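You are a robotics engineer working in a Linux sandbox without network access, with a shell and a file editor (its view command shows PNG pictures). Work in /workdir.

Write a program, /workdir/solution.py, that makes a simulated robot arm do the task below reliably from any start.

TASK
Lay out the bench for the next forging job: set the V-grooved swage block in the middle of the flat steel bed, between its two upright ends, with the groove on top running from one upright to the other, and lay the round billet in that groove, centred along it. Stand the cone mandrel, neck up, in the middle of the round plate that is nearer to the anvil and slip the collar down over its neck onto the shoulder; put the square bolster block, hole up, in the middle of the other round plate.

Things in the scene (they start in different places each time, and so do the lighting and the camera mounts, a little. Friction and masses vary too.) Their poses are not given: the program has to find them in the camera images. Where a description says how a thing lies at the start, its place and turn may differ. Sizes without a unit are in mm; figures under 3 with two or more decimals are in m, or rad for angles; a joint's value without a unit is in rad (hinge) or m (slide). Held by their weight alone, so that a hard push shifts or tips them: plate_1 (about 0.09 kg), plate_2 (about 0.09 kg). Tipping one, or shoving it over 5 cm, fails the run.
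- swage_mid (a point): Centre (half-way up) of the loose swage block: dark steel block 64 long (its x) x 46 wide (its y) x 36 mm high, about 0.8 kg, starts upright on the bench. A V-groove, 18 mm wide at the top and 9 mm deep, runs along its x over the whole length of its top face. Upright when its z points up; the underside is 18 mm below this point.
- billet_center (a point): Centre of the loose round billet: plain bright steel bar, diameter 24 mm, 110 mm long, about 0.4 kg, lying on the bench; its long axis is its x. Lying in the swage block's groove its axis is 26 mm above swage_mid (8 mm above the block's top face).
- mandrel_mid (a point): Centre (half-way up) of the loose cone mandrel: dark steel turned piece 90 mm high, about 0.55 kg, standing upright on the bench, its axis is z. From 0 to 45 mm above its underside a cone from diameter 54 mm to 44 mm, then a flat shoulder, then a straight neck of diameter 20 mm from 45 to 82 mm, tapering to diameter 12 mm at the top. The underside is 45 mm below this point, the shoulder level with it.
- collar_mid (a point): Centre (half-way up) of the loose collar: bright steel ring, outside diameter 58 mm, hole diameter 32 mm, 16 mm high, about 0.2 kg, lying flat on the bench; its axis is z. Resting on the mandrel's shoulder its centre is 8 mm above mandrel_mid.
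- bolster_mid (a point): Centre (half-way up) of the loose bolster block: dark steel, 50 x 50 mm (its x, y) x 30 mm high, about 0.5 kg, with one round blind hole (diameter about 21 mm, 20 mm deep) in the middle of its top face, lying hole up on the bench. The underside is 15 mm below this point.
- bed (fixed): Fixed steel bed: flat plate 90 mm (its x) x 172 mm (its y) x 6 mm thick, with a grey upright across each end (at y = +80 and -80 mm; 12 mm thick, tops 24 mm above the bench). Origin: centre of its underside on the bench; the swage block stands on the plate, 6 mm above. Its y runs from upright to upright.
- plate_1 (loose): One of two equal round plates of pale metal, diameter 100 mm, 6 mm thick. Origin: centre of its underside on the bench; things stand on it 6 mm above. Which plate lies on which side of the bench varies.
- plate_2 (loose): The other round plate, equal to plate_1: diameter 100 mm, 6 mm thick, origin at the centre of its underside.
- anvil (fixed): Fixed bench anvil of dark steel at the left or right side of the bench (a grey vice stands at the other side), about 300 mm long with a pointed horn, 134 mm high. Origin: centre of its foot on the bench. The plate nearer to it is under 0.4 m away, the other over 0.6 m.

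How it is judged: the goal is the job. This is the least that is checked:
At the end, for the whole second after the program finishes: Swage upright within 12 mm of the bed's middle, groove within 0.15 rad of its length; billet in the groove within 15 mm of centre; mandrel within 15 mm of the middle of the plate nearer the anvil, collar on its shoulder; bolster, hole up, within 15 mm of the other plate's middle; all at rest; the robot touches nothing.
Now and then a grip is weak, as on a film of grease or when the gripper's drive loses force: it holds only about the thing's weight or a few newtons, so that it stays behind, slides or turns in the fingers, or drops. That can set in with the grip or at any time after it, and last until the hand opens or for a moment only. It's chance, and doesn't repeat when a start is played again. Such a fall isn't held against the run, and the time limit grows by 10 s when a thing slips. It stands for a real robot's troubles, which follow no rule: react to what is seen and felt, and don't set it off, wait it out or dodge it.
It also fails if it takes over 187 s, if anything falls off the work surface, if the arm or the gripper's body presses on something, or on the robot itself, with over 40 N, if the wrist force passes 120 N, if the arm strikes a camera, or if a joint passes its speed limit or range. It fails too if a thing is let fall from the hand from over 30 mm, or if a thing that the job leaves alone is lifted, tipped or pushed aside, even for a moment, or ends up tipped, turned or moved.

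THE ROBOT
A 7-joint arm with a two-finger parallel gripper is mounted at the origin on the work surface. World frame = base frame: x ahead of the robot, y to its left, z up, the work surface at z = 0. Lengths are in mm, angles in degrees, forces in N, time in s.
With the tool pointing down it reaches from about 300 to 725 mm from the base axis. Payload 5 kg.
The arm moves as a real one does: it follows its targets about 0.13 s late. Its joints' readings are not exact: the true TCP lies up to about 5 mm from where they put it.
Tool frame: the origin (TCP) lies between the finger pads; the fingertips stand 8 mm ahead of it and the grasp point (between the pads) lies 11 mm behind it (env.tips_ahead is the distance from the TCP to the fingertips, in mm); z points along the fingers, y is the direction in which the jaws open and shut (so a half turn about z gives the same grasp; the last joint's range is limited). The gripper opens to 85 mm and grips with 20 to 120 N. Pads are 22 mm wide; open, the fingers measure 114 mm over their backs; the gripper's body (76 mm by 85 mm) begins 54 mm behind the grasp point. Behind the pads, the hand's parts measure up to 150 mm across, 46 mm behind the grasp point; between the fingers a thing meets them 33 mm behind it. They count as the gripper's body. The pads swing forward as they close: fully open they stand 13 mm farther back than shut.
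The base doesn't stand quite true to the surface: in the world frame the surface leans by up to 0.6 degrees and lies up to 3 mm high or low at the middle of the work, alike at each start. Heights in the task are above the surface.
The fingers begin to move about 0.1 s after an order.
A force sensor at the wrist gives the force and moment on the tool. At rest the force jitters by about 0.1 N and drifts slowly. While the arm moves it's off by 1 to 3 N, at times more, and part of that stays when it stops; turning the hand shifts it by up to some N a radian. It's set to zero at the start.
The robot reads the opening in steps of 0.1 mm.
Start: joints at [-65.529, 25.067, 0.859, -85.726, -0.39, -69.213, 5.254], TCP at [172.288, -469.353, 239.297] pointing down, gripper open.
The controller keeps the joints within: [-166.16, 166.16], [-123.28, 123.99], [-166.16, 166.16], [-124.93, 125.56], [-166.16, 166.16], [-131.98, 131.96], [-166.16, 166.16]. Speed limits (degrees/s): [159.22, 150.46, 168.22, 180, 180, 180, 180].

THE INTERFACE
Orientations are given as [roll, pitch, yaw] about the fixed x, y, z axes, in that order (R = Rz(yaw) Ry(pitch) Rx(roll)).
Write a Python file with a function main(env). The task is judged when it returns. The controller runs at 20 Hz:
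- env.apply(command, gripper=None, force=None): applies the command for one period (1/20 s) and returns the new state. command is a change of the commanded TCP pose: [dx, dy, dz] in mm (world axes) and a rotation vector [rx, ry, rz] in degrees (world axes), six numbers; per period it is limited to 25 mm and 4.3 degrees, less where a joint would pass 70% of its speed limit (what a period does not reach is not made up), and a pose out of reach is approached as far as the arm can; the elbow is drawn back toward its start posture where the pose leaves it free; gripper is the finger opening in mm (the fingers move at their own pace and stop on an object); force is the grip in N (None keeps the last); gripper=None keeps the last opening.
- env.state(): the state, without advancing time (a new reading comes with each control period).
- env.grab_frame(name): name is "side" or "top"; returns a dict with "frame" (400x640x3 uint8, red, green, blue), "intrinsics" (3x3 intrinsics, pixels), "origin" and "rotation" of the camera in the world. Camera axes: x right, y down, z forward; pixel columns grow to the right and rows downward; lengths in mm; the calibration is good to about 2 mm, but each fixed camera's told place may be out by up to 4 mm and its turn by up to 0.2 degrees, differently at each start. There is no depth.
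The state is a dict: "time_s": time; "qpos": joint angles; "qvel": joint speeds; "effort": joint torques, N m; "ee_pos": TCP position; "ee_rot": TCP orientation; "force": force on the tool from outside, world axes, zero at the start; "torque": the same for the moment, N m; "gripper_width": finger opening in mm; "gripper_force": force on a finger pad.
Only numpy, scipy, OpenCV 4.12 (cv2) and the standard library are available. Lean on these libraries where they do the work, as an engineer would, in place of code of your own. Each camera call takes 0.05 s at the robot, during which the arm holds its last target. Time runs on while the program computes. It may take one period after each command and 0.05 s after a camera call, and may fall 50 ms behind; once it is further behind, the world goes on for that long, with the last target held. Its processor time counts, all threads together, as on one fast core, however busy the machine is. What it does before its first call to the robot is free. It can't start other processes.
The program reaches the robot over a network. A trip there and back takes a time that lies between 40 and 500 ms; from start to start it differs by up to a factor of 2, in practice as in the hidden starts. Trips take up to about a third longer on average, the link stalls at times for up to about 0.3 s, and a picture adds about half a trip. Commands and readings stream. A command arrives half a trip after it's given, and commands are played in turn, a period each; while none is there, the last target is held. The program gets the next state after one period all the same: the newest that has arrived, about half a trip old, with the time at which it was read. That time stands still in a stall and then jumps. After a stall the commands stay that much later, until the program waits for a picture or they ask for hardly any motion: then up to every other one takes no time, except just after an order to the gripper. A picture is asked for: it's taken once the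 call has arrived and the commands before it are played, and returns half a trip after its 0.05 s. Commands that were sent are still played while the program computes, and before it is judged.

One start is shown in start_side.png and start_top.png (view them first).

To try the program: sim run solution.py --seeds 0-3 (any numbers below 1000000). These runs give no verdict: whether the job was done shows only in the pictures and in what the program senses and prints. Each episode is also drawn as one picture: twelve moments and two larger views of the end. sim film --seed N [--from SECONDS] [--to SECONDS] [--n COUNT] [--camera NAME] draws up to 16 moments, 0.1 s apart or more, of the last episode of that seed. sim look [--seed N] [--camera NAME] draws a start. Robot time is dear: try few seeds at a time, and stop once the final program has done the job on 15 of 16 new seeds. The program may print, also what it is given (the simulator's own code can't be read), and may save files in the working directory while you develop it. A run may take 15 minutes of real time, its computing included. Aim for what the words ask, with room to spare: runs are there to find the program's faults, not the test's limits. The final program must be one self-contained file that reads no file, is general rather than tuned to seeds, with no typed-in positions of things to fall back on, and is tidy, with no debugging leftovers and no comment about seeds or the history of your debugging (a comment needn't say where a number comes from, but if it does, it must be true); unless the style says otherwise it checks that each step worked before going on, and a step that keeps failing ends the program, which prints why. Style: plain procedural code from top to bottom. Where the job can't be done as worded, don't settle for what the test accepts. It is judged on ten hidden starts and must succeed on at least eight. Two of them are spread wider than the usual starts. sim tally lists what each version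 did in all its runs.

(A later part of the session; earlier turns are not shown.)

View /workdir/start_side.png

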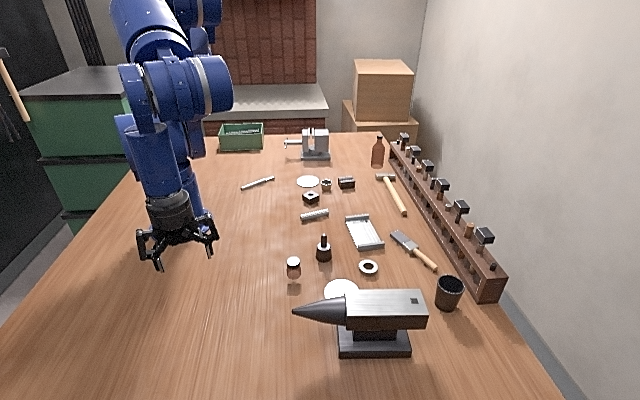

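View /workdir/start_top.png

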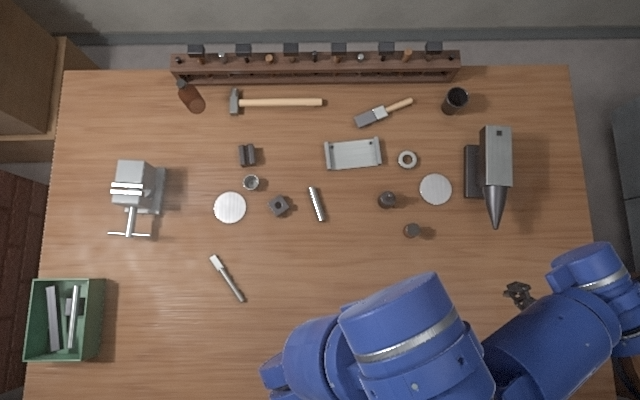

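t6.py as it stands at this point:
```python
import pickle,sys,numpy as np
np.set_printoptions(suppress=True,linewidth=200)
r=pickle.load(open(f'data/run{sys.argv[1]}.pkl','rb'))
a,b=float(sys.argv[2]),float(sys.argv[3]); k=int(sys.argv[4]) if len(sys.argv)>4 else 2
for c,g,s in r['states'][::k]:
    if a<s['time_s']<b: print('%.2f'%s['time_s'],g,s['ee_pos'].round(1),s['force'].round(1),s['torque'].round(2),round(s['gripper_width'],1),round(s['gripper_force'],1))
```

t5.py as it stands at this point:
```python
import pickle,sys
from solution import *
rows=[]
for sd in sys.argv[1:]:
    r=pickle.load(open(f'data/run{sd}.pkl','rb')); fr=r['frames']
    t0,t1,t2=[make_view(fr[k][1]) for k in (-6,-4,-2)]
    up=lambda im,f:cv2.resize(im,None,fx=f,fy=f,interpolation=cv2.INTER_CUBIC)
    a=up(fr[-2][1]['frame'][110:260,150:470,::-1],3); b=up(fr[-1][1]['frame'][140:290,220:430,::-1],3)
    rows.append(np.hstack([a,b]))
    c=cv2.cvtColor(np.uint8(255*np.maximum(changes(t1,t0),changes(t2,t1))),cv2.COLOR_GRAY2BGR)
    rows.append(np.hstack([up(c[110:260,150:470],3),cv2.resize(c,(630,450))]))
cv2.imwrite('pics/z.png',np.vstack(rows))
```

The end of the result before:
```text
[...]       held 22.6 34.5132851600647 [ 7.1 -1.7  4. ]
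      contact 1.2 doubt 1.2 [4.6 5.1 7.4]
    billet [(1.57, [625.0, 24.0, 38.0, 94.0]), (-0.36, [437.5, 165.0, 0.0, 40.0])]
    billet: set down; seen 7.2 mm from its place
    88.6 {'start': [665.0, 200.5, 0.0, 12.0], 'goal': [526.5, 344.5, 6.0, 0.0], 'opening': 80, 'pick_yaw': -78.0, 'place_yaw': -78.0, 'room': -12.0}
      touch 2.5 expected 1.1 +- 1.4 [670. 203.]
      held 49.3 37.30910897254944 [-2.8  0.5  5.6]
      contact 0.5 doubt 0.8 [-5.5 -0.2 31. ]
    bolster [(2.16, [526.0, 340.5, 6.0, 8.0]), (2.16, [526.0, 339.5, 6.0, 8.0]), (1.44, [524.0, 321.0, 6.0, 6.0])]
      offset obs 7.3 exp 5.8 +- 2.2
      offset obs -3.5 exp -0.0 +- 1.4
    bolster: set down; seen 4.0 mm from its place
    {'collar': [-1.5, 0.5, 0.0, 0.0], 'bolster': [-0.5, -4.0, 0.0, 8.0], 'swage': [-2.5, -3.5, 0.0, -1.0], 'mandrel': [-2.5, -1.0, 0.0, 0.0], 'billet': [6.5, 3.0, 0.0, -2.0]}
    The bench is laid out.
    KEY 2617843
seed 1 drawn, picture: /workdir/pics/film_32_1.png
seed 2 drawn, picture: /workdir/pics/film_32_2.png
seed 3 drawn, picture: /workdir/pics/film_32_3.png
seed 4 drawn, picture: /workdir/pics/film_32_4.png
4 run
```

```bash
cd /workdir; python3 t6.py 2 60 67 2 | tail -42; echo; python3 t6.py 2 84 92 2 | tail -50|head -34; echo; python3 t6.py 1 8 12 2 | tail -28; echo; python3 t6.py 2 20 55 14; python3 t5.py 1 2
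```

View /workdir/pics/z.png

```text
62.87 None [ 542.9 -248.7   27.2] [ 0.4  1.3 -0.4] [-0.01 -0.01 -0.01] 75.4 0.0
62.96 None [ 542.9 -248.7   27.2] [ 0.2  1.7 -0.1] [-0.   -0.01 -0.  ] 63.2 0.0
63.08 None [ 542.8 -248.8   27.3] [-3.6 -4.  12.8] [-0.22  0.05  0.03] 45.9 9.2
63.17 None [ 543.1 -248.8   27.4] [-2.4  2.4 10.2] [ 0.05  0.48 -0.02] 45.4 34.7
63.27 None [ 543.1 -248.7   27.4] [-0.1  1.9  0.3] [-0.08  0.07 -0.03] 45.2 37.4
63.36 None [ 543.1 -248.7   27.4] [ 0.2  1.8 -0.3] [-0.12  0.07 -0.03] 45.2 37.4
63.48 None [ 543.1 -248.7   27.4] [ 0.1  2.  -0.3] [-0.13  0.08 -0.04] 45.2 37.4
63.58 None [ 543.1 -248.7   27.4] [ 0.2  1.5 -0.2] [-0.14  0.08 -0.03] 45.2 37.4
63.67 None [ 543.1 -248.7   27.4] [0.  1.6 0.1] [-0.14  0.08 -0.04] 45.2 37.4
63.76 None [ 541.8 -248.    27.4] [2.  1.  1.2] [-0.3  -0.27  0.02] 45.2 37.6
63.87 None [ 539.2 -247.    30.1] [ 0.6  2.7 -3.8] [ 0.06 -0.07 -0.01] 45.2 35.7
63.98 None [ 540.4 -247.5   40.4] [-1.1  1.1 -2.4] [-0.2   0.15 -0.01] 44.8 36.0
64.08 None [ 543.3 -247.9   50.3] [0.2 2.5 0.2] [ 0.09 -0.03 -0.01] 37.2 0.0
64.16 62 [ 544.7 -248.    53.9] [0.3 1.1 0.5] [-0.03 -0.01 -0.01] 23.9 0.0
64.28 None [ 544.4 -247.7   54.1] [-0.1  1.6 -0.2] [-0.01 -0.   -0.02] 3.8 0.0
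64.38 None [ 544.3 -247.7   54.1] [-0.2  1.5 -0.2] [-0.    0.   -0.02] 0.0 0.0
64.48 None [ 544.3 -247.7   54.1] [0.2 1.6 0. ] [-0.01  0.01 -0.01] 2.5 0.0
64.58 None [ 544.3 -247.8   54.1] [-0.1  1.6  0.1] [-0.01  0.   -0.02] 15.9 0.0
64.64 None [ 544.1 -248.1   54.1] [0.4 1.8 0.1] [-0.01  0.   -0.01] 25.7 0.0
64.78 None [ 543.9 -248.6   54.1] [-0.1  1.7  0.3] [-0.02  0.01 -0.02] 45.8 0.0
64.84 None [ 543.9 -248.6   54.1] [0.4 1.7 0.1] [-0.01  0.   -0.01] 55.6 0.0
64.97 None [ 543.5 -248.4   53.1] [-0.1  1.3  0.1] [-0.01  0.   -0.  ] 62.0 0.0
65.07 None [ 543.2 -248.3   52.4] [0.4 1.5 0.1] [-0.01  0.   -0.  ] 62.0 0.0
65.18 None [ 543.  -248.3   52.1] [ 0.2  1.5 -0.1] [-0.01  0.   -0.01] 62.0 0.0
65.28 None [ 542.6 -248.1   52.1] [0.5 1.6 0.1] [-0.02 -0.02 -0.01] 62.0 0.0
65.37 None [ 539.4 -247.1   52.3] [-0.4  1.1 -0.9] [-0.01 -0.01 -0.  ] 62.0 0.0
65.47 None [ 537.  -246.1   59.2] [-0.2  1.2 -1.8] [ 0.01  0.01 -0.01] 62.0 0.0
65.57 None [ 539.  -246.5   77.8] [-0.7  1.7 -0.6] [-0.01 -0.02 -0.01] 62.0 0.0
65.68 None [ 540.8 -247.3  105.1] [0.1 1.6 0.1] [-0.01 -0.01 -0.01] 62.0 0.0
65.78 None [ 541.3 -247.7  126.2] [1.  2.6 0.7] [-0.01 -0.01 -0.01] 62.0 0.0
65.87 None [ 542.  -247.9  145.1] [1.3 1.9 0.7] [-0.01 -0.   -0.02] 62.0 0.0
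65.97 None [ 542.8 -248.   161.6] [0.4 1.9 0.6] [-0.    0.   -0.02] 62.0 0.0
66.05 None [ 543.3 -248.1  167.7] [0.3 1.7 0.2] [-0.02 -0.01 -0.01] 62.0 0.0
66.17 None [ 542.4 -248.4  169.3] [0.3 2.1 0. ] [ 0.02 -0.01 -0.01] 62.0 0.0
66.27 None [ 540.5 -251.7  169.3] [ 0.8  2.4 -0.9] [ 0.04 -0.03 -0.01] 62.0 0.0
66.37 None [ 535.4 -262.1  171.3] [ 1.2  2.6 -0.9] [ 0.07 -0.06 -0.  ] 62.0 0.0
66.48 None [ 519.  -287.8  175.8] [ 0.3  2.2 -1.3] [ 0.03 -0.05 -0.01] 62.0 0.0
66.55 None [ 504.5 -306.8  178.6] [ 1.1  2.5 -0.6] [ 0.02 -0.04 -0.01] 62.0 0.0
66.67 None [ 470.2 -346.6  184.5] [ 2.   1.6 -1.1] [-0.02 -0.03 -0.02] 62.0 0.0
66.78 None [ 438.9 -377.6  189.6] [0.3 2.2 0.4] [-0.03 -0.01 -0.  ] 62.0 0.0
66.88 None [ 403.1 -407.8  195. ] [-0.1  1.1 -0.3] [-0.02 -0.01 -0.01] 62.0 0.0
66.97 None [ 374.1 -428.7  199.2] [-0.7  0.  -0. ] [-0.02 -0.01 -0.01] 62.0 0.0

87.06 None [ 543.5 -242.1   26.3] [ 0.2  1.8 -0.2] [-0.01 -0.   -0.02] 73.6 0.0
87.15 None [ 543.4 -242.1   26.3] [0.2 1.6 0.1] [-0.01 -0.   -0.01] 60.8 0.0
87.27 None [ 543.3 -242.1   26.6] [ 2.7 -0.9  8.5] [-0.52 -0.48 -0.01] 45.4 34.6
87.37 None [ 543.3 -242.2   26.7] [ 0.4  2.  -4.4] [ 0.03 -0.08 -0.01] 45.4 36.3
87.47 None [ 543.3 -242.2   26.7] [ 0.3  0.  -0.2] [-0.47  0.1  -0.  ] 45.4 36.6
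87.58 None [ 543.3 -242.1   26.7] [ 1.6  1.  -0.1] [-0.25 -0.16  0.01] 45.4 36.6
87.67 None [ 543.1 -242.    26.3] [1.1 1.3 2.9] [-0.23 -0.09 -0.01] 45.4 37.4
87.77 None [ 542.9 -241.9   26.1] [1.2 0.4 0.5] [-0.38 -0.14  0.02] 45.5 30.6
87.86 None [ 541.7 -241.4   26.2] [ 1.3  1.4 -2.3] [-0.2  -0.14  0.01] 45.5 29.7
87.96 None [ 539.6 -240.5   28.9] [ 0.7  2.7 -3.1] [ 0.06 -0.08  0.  ] 45.5 27.1
88.07 None [ 540.6 -241.2   39.4] [ 0.9  2.9 -1.5] [ 0.21 -0.07 -0.01] 45.4 17.9
88.17 None [ 543.2 -242.5   49.9] [0.3 1.6 0.8] [-0.   -0.01 -0.01] 38.7 0.0
88.26 62 [ 544.4 -243.1   54.1] [0.2 1.3 0.2] [-0.02 -0.01 -0.01] 24.2 0.0
88.37 None [ 544.1 -242.7   54.2] [ 0.5  1.7 -0.2] [ 0.    0.01 -0.01] 6.8 0.0
88.45 None [ 544.1 -242.7   54.2] [ 0.2  1.7 -0.2] [-0.   -0.01 -0.01] 0.0 0.0
88.56 None [ 544.1 -242.6   54.2] [-0.   1.6 -0.1] [-0.01 -0.   -0.01] 0.5 0.0
88.63 None [ 544.1 -242.7   54.2] [0.2 1.5 0.1] [-0.02  0.   -0.01] 10.8 0.0
88.78 None [ 544.1 -242.6   54.2] [0.4 1.3 0.2] [-0.01 -0.01 -0.01] 32.0 0.0
88.86 None [ 544.1 -242.4   54.1] [ 0.2  1.7 -0. ] [ 0.    0.   -0.01] 44.5 0.0
88.97 None [ 544.1 -242.3   54.1] [0.2 1.6 0.2] [-0. -0. -0.] 60.4 0.0
89.04 None [ 543.9 -242.2   53.7] [0.2 1.7 0.4] [-0.02  0.   -0.01] 62.0 0.0
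89.17 None [ 543.4 -242.    52.5] [0.  1.7 0.3] [-0.01  0.01 -0.01] 62.0 0.0
89.28 None [ 543.3 -241.9   52.1] [-0.1  1.6  0. ] [-0.01 -0.   -0.02] 62.0 0.0
89.38 None [ 542.5 -241.7   52.1] [ 0.1  1.4 -0.2] [-0.03 -0.01 -0.01] 62.0 0.0
89.47 None [ 540.4 -240.3   52.9] [ 0.6  1.6 -1.1] [ 0.    0.   -0.02] 62.0 0.0
89.56 None [ 539.2 -240.2   60.3] [-0.3  1.8 -1.3] [-0.01 -0.   -0.01] 62.0 0.0
89.67 None [ 540.  -241.3   80.6] [ 0.7  0.7 -0.4] [-0.01 -0.02 -0.02] 62.0 0.0
89.77 None [ 540.8 -242.7  104.3] [0.1 1.3 0.5] [-0.   -0.02 -0.01] 62.0 0.0
89.87 None [ 541.  -243.6  127.7] [1.3 1.4 0.5] [-0.02  0.   -0.01] 62.0 0.0
89.95 None [ 542.  -242.9  145. ] [0.4 1.3 0.7] [ 0.   -0.01 -0.02] 62.0 0.0
90.06 None [ 543.1 -242.3  162. ] [1.2 1.8 0.8] [-0.   -0.   -0.01] 62.0 0.0
90.17 None [ 543.9 -242.1  169.6] [0.4 1.9 0.9] [-0.01 -0.02 -0.01] 62.0 0.0
90.26 None [ 543.1 -242.2  169.8] [ 0.4  1.9 -0.3] [ 0.03 -0.02 -0.01] 62.0 0.0
90.37 None [ 540.4 -247.   169.8] [-0.5  2.2 -0.5] [ 0.04 -0.02 -0.01] 62.0 0.0

9.25 None [ 689.9 -188.2   68.8] [-0.   0.1 -0. ] [-0.01 -0.01 -0.01] 50.0 0.0
9.37 None [ 690.  -188.3   68.2] [-0.2 -0.2  0.3] [ 0.   -0.01 -0.01] 50.0 0.0
9.46 None [ 690.1 -188.3   68.2] [-0.3 -0.2 -0.2] [ 0.   -0.01 -0.01] 50.0 0.0
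9.56 None [ 690.1 -188.3   68.2] [-0.2 -0.1  0.3] [-0.  0. -0.] 50.0 0.0
9.67 None [ 690.1 -188.4   68.2] [-0.4  0.   0.1] [-0.   -0.   -0.01] 50.0 0.0
9.76 None [ 690.  -188.4   68.2] [-0.5 -0.1  0.2] [ 0.01  0.   -0.  ] 50.0 0.0
9.85 None [ 690.  -188.5   68.2] [-0.6 -0.   0.2] [ 0.01 -0.   -0.01] 50.0 0.0
9.97 None [ 690.1 -187.9   68.2] [-0.5 -0.2 -0.1] [-0. -0. -0.] 50.0 0.0
10.07 None [ 690.3 -187.2   68.2] [-0.3  0.  -0.1] [ 0. -0. -0.] 50.0 0.0
10.15 None [ 690.3 -187.1   68.2] [-0.3 -0.1  0.1] [ 0.01  0.   -0.01] 50.0 0.0
10.26 None [ 690.3 -187.1   68.2] [-0.3 -0.1 -0.1] [-0.01  0.   -0.  ] 47.6 0.0
10.37 None [ 690.3 -187.2   68.2] [-0.5 -0.3 -0.1] [-0.01 -0.01 -0.  ] 31.7 0.0
10.47 None [ 690.4 -187.2   68.3] [-1.4 -1.   1.9] [-0.08 -0.06 -0.01] 18.6 35.4
10.57 None [ 690.4 -187.3   68.2] [-0.6  0.3  3.3] [ 0.07 -0.06  0.01] 18.6 35.5
10.65 None [ 690.4 -187.3   68.2] [-0.4  0.2  2.1] [ 0.06 -0.04  0.  ] 18.6 35.4
10.77 None [ 690.4 -187.3   68.2] [ 0.2 -0.5 -1.6] [-0.01 -0.11  0.  ] 19.1 21.8
10.85 None [ 690.4 -187.3   68.2] [-0.  -0.3 -1.3] [-0.02 -0.11  0.  ] 19.1 19.0
10.97 None [ 690.4 -187.1   68.2] [-0.5 -1.1  1.1] [-0.19  0.01 -0.01] 19.1 18.9
11.06 None [ 689.4 -187.2   69.2] [-0.2  0.  -2.1] [ 0.06 -0.19  0.  ] 19.1 18.1
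11.16 None [ 688.1 -188.4   76.7] [ 0.2  0.1 -2.4] [ 0.08 -0.14  0.  ] 19.1 15.3
11.27 None [ 688.8 -190.4   90.2] [-1.2 -0.7 -0.9] [-0.05  0.2  -0.01] 18.7 12.5
11.36 None [ 690.1 -190.3  100.3] [-3.7 -1.4 16.6] [-0.35  0.67 -0.03] 12.1 19.5
11.47 None [ 692.1 -188.7  105.9] [ 0.2 -0.4  0.2] [ 0.   -0.02 -0.  ] 0.3 0.0
11.57 None [ 691.6 -187.8  105.9] [-0.5 -0.4 -0.5] [ 0.01  0.   -0.  ] 0.0 0.0
11.66 None [ 691.5 -187.4  105.8] [-0.3 -0.5  0.2] [ 0.    0.   -0.01] 0.0 0.0
11.77 None [ 691.6 -187.   105.8] [-0.2 -0.4  0.1] [ 0.    0.   -0.01] 0.0 0.0
11.85 None [ 691.6 -186.7  105.8] [-0.4 -0.5  0.1] [ 0.    0.01 -0.  ] 0.0 0.0
11.96 None [ 691.6 -186.8  105.8] [-0.3 -0.5  0.2] [-0.01  0.   -0.  ] 0.0 0.0

20.27 None [  50.2 -520.7  240.6] [ 0.1  0.  -0.2] [-0. -0.  0.] 36.0 0.0
20.99 None [ 142.4 -517.1  233.4] [-0.2 -1.   0.1] [-0.06  0.02 -0.01] 79.9 0.0
21.68 None [ 412.8 -411.6  214. ] [-1.3  0.2  1.4] [-0.02 -0.01 -0.01] 79.9 0.0
22.38 None [ 598.9 -185.5  196.2] [1.6 0.1 1.3] [-0.02 -0.02 -0.01] 79.9 0.0
23.08 None [660.5 104.9 179.3] [ 0.3  1.9 -1.1] [-0.   -0.02 -0.01] 79.9 0.0
23.78 None [635.3 280.3 170.2] [0.2 2.4 1.1] [ 0.02 -0.02 -0.01] 79.9 0.0
24.46 None [638.  273.9  63.7] [0.1 1.5 0.2] [-0.01  0.   -0.02] 79.9 0.0
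25.17 None [635.2 277.4  41.5] [ 0.2  1.7 -0.2] [-0.02  0.   -0.01] 79.9 0.0
25.88 None [637.9 278.4   9.6] [ 0.5  1.9 -0.2] [-0.01 -0.01 -0.01] 79.9 0.0
26.59 None [635.  277.3   6.2] [0.1 1.7 0.1] [-0.01 -0.01 -0.01] 79.9 0.0
27.27 None [636.  277.7   5. ] [-0.1  1.9 -0.1] [-0.01 -0.01 -0.02] 79.9 0.0
27.98 None [636.  277.7   3.6] [ 0.2  2.  -0.2] [-0.02  0.   -0.02] 79.9 0.0
28.68 None [636.1 277.7   2.6] [0.2 1.7 0.3] [-0.01  0.   -0.01] 79.9 0.0
29.37 None [636.2 277.8   1.7] [0.2 1.7 0.2] [-0.01 -0.01 -0.01] 79.9 0.0
30.09 None [636.3 277.9   0.5] [-0.3  1.8  0.1] [-0.02 -0.   -0.01] 79.9 0.0
30.63 None [636.5 278.   -0.2] [-0.6  1.8  0. ] [-0.02 -0.   -0.01] 79.9 0.0
31.46 None [636.2 277.5  -0.7] [0.  1.8 0.1] [-0.01 -0.   -0.01] 79.9 0.0
32.17 None [636.6 278.3  -1.3] [-0.1  2.   0.2] [ 0.   -0.02 -0.  ] 79.9 0.0
32.88 None [636.3 278.5  -1.3] [-0.3  1.6 -0.4] [-0.03 -0.01 -0.02] 79.9 0.0
33.59 None [637.  277.7  20. ] [-0.2  1.9 -0.4] [-0.01 -0.01 -0.01] 79.9 0.0
34.28 None [636.8 277.7  20. ] [-0.2  2.1  0.3] [-0.01  0.   -0.01] 79.9 0.0
34.98 None [636.7 277.8  20. ] [-0.1  1.9 -0.2] [-0.01 -0.01 -0.01] 79.9 0.0
35.69 None [636.6 277.9  18.3] [ 0.4  1.9 -0.4] [-0.01 -0.01 -0.01] 68.6 0.0
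36.38 None [636.6 277.9  18.3] [ 1.2  2.3 22.8] [ 0.02 -0.19 -0.  ] 49.3 37.5
37.07 None [635.6 278.7  40.7] [ 0.1  2.2 -4.5] [-0.02 -0.01 -0.01] 49.3 37.0
37.59 None [594.9 307.1  39.9] [ 0.5  1.8 -3.9] [ 0.03 -0.04 -0.  ] 49.3 36.9
38.49 None [470.4 326.4  41.8] [-1.3  2.4 -5.5] [-0.03  0.    0.  ] 49.3 36.9
39.19 None [408.3 395.   97.6] [-1.8  3.2 -4.3] [-0.03 -0.01 -0.  ] 49.3 36.9
39.88 None [405.5 420.8 124.3] [-1.5  3.2 -4.6] [-0.06 -0.04  0.  ] 49.3 37.0
40.59 None [405.  421.2 124. ] [-1.8  3.1 -4.6] [-0.02 -0.02  0.  ] 49.3 37.0
41.27 None [405.6 421.1 124.8] [-1.6  3.1 -4.2] [-0.03 -0.02  0.01] 49.3 37.0
41.98 None [406.1 421.5 117.2] [-2.1  3.1 -4.4] [-0.03 -0.02  0.01] 49.3 37.0
42.68 None [405.5 421.   98.7] [-1.9  2.7 -4.3] [-0.03 -0.02  0.01] 49.3 37.0
43.37 None [405.5 421.   81.6] [-1.8  3.2 -4.5] [-0.03 -0.02  0.01] 49.3 37.0
44.08 None [405.5 421.   63.7] [-1.3  3.  -4.3] [-0.03 -0.02  0.01] 49.3 37.0
44.78 None [405.5 421.   46.2] [-1.6  2.9 -4.1] [-0.03 -0.02  0.01] 49.3 37.0
45.48 None [405.2 420.7  30.6] [-2.1  3.2 -4.5] [-0.03 -0.01  0.01] 49.3 37.0
46.18 None [405.  420.4  29.3] [-1.6  3.  -4.1] [-0.02 -0.02  0.01] 49.3 37.0
46.89 None [405.4 420.9  27. ] [-1.7  3.1 -4.1] [-0.02 -0.02  0.01] 49.3 37.0
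47.58 None [405.4 420.9  24.2] [-2.   3.  -4.2] [-0.02 -0.03  0.  ] 49.3 37.0
48.29 None [405.8 421.4  22.2] [-2.   3.8  1.4] [-0.05  0.07 -0.01] 49.3 37.5
48.98 None [406.  421.5  22.1] [-3.4  3.7 10.6] [-0.25  0.27 -0.01] 49.3 38.7
49.69 None [403.3 418.4  33.3] [-1.3  3.9 -1.6] [-0.03 -0.01  0.01] 66.0 0.0
50.37 None [407.1 421.6 169.2] [-1.9  3.1  1. ] [-0.02 -0.02  0.01] 66.0 0.0
51.08 None [490.1 303.3 175.1] [-0.6  2.6 -1.2] [-0.01 -0.04  0.  ] 66.0 0.0
51.78 None [561.1  14.5 190.7] [-0.   4.1  0.5] [-0.02 -0.04 -0.01] 66.0 0.0
52.49 None [ 475.6 -272.7  208.6] [-0.2  1.7 -0.4] [-0.02 -0.03 -0.01] 66.0 0.0
53.17 None [ 261.  -468.1  226.9] [-0.1  0.5  1. ] [-0.02 -0.   -0.01] 66.0 0.0
54.97 None [  50.9 -519.3  240.1] [-0.2  0.1 -0.1] [0. 0. 0.] 66.0 0.0
```

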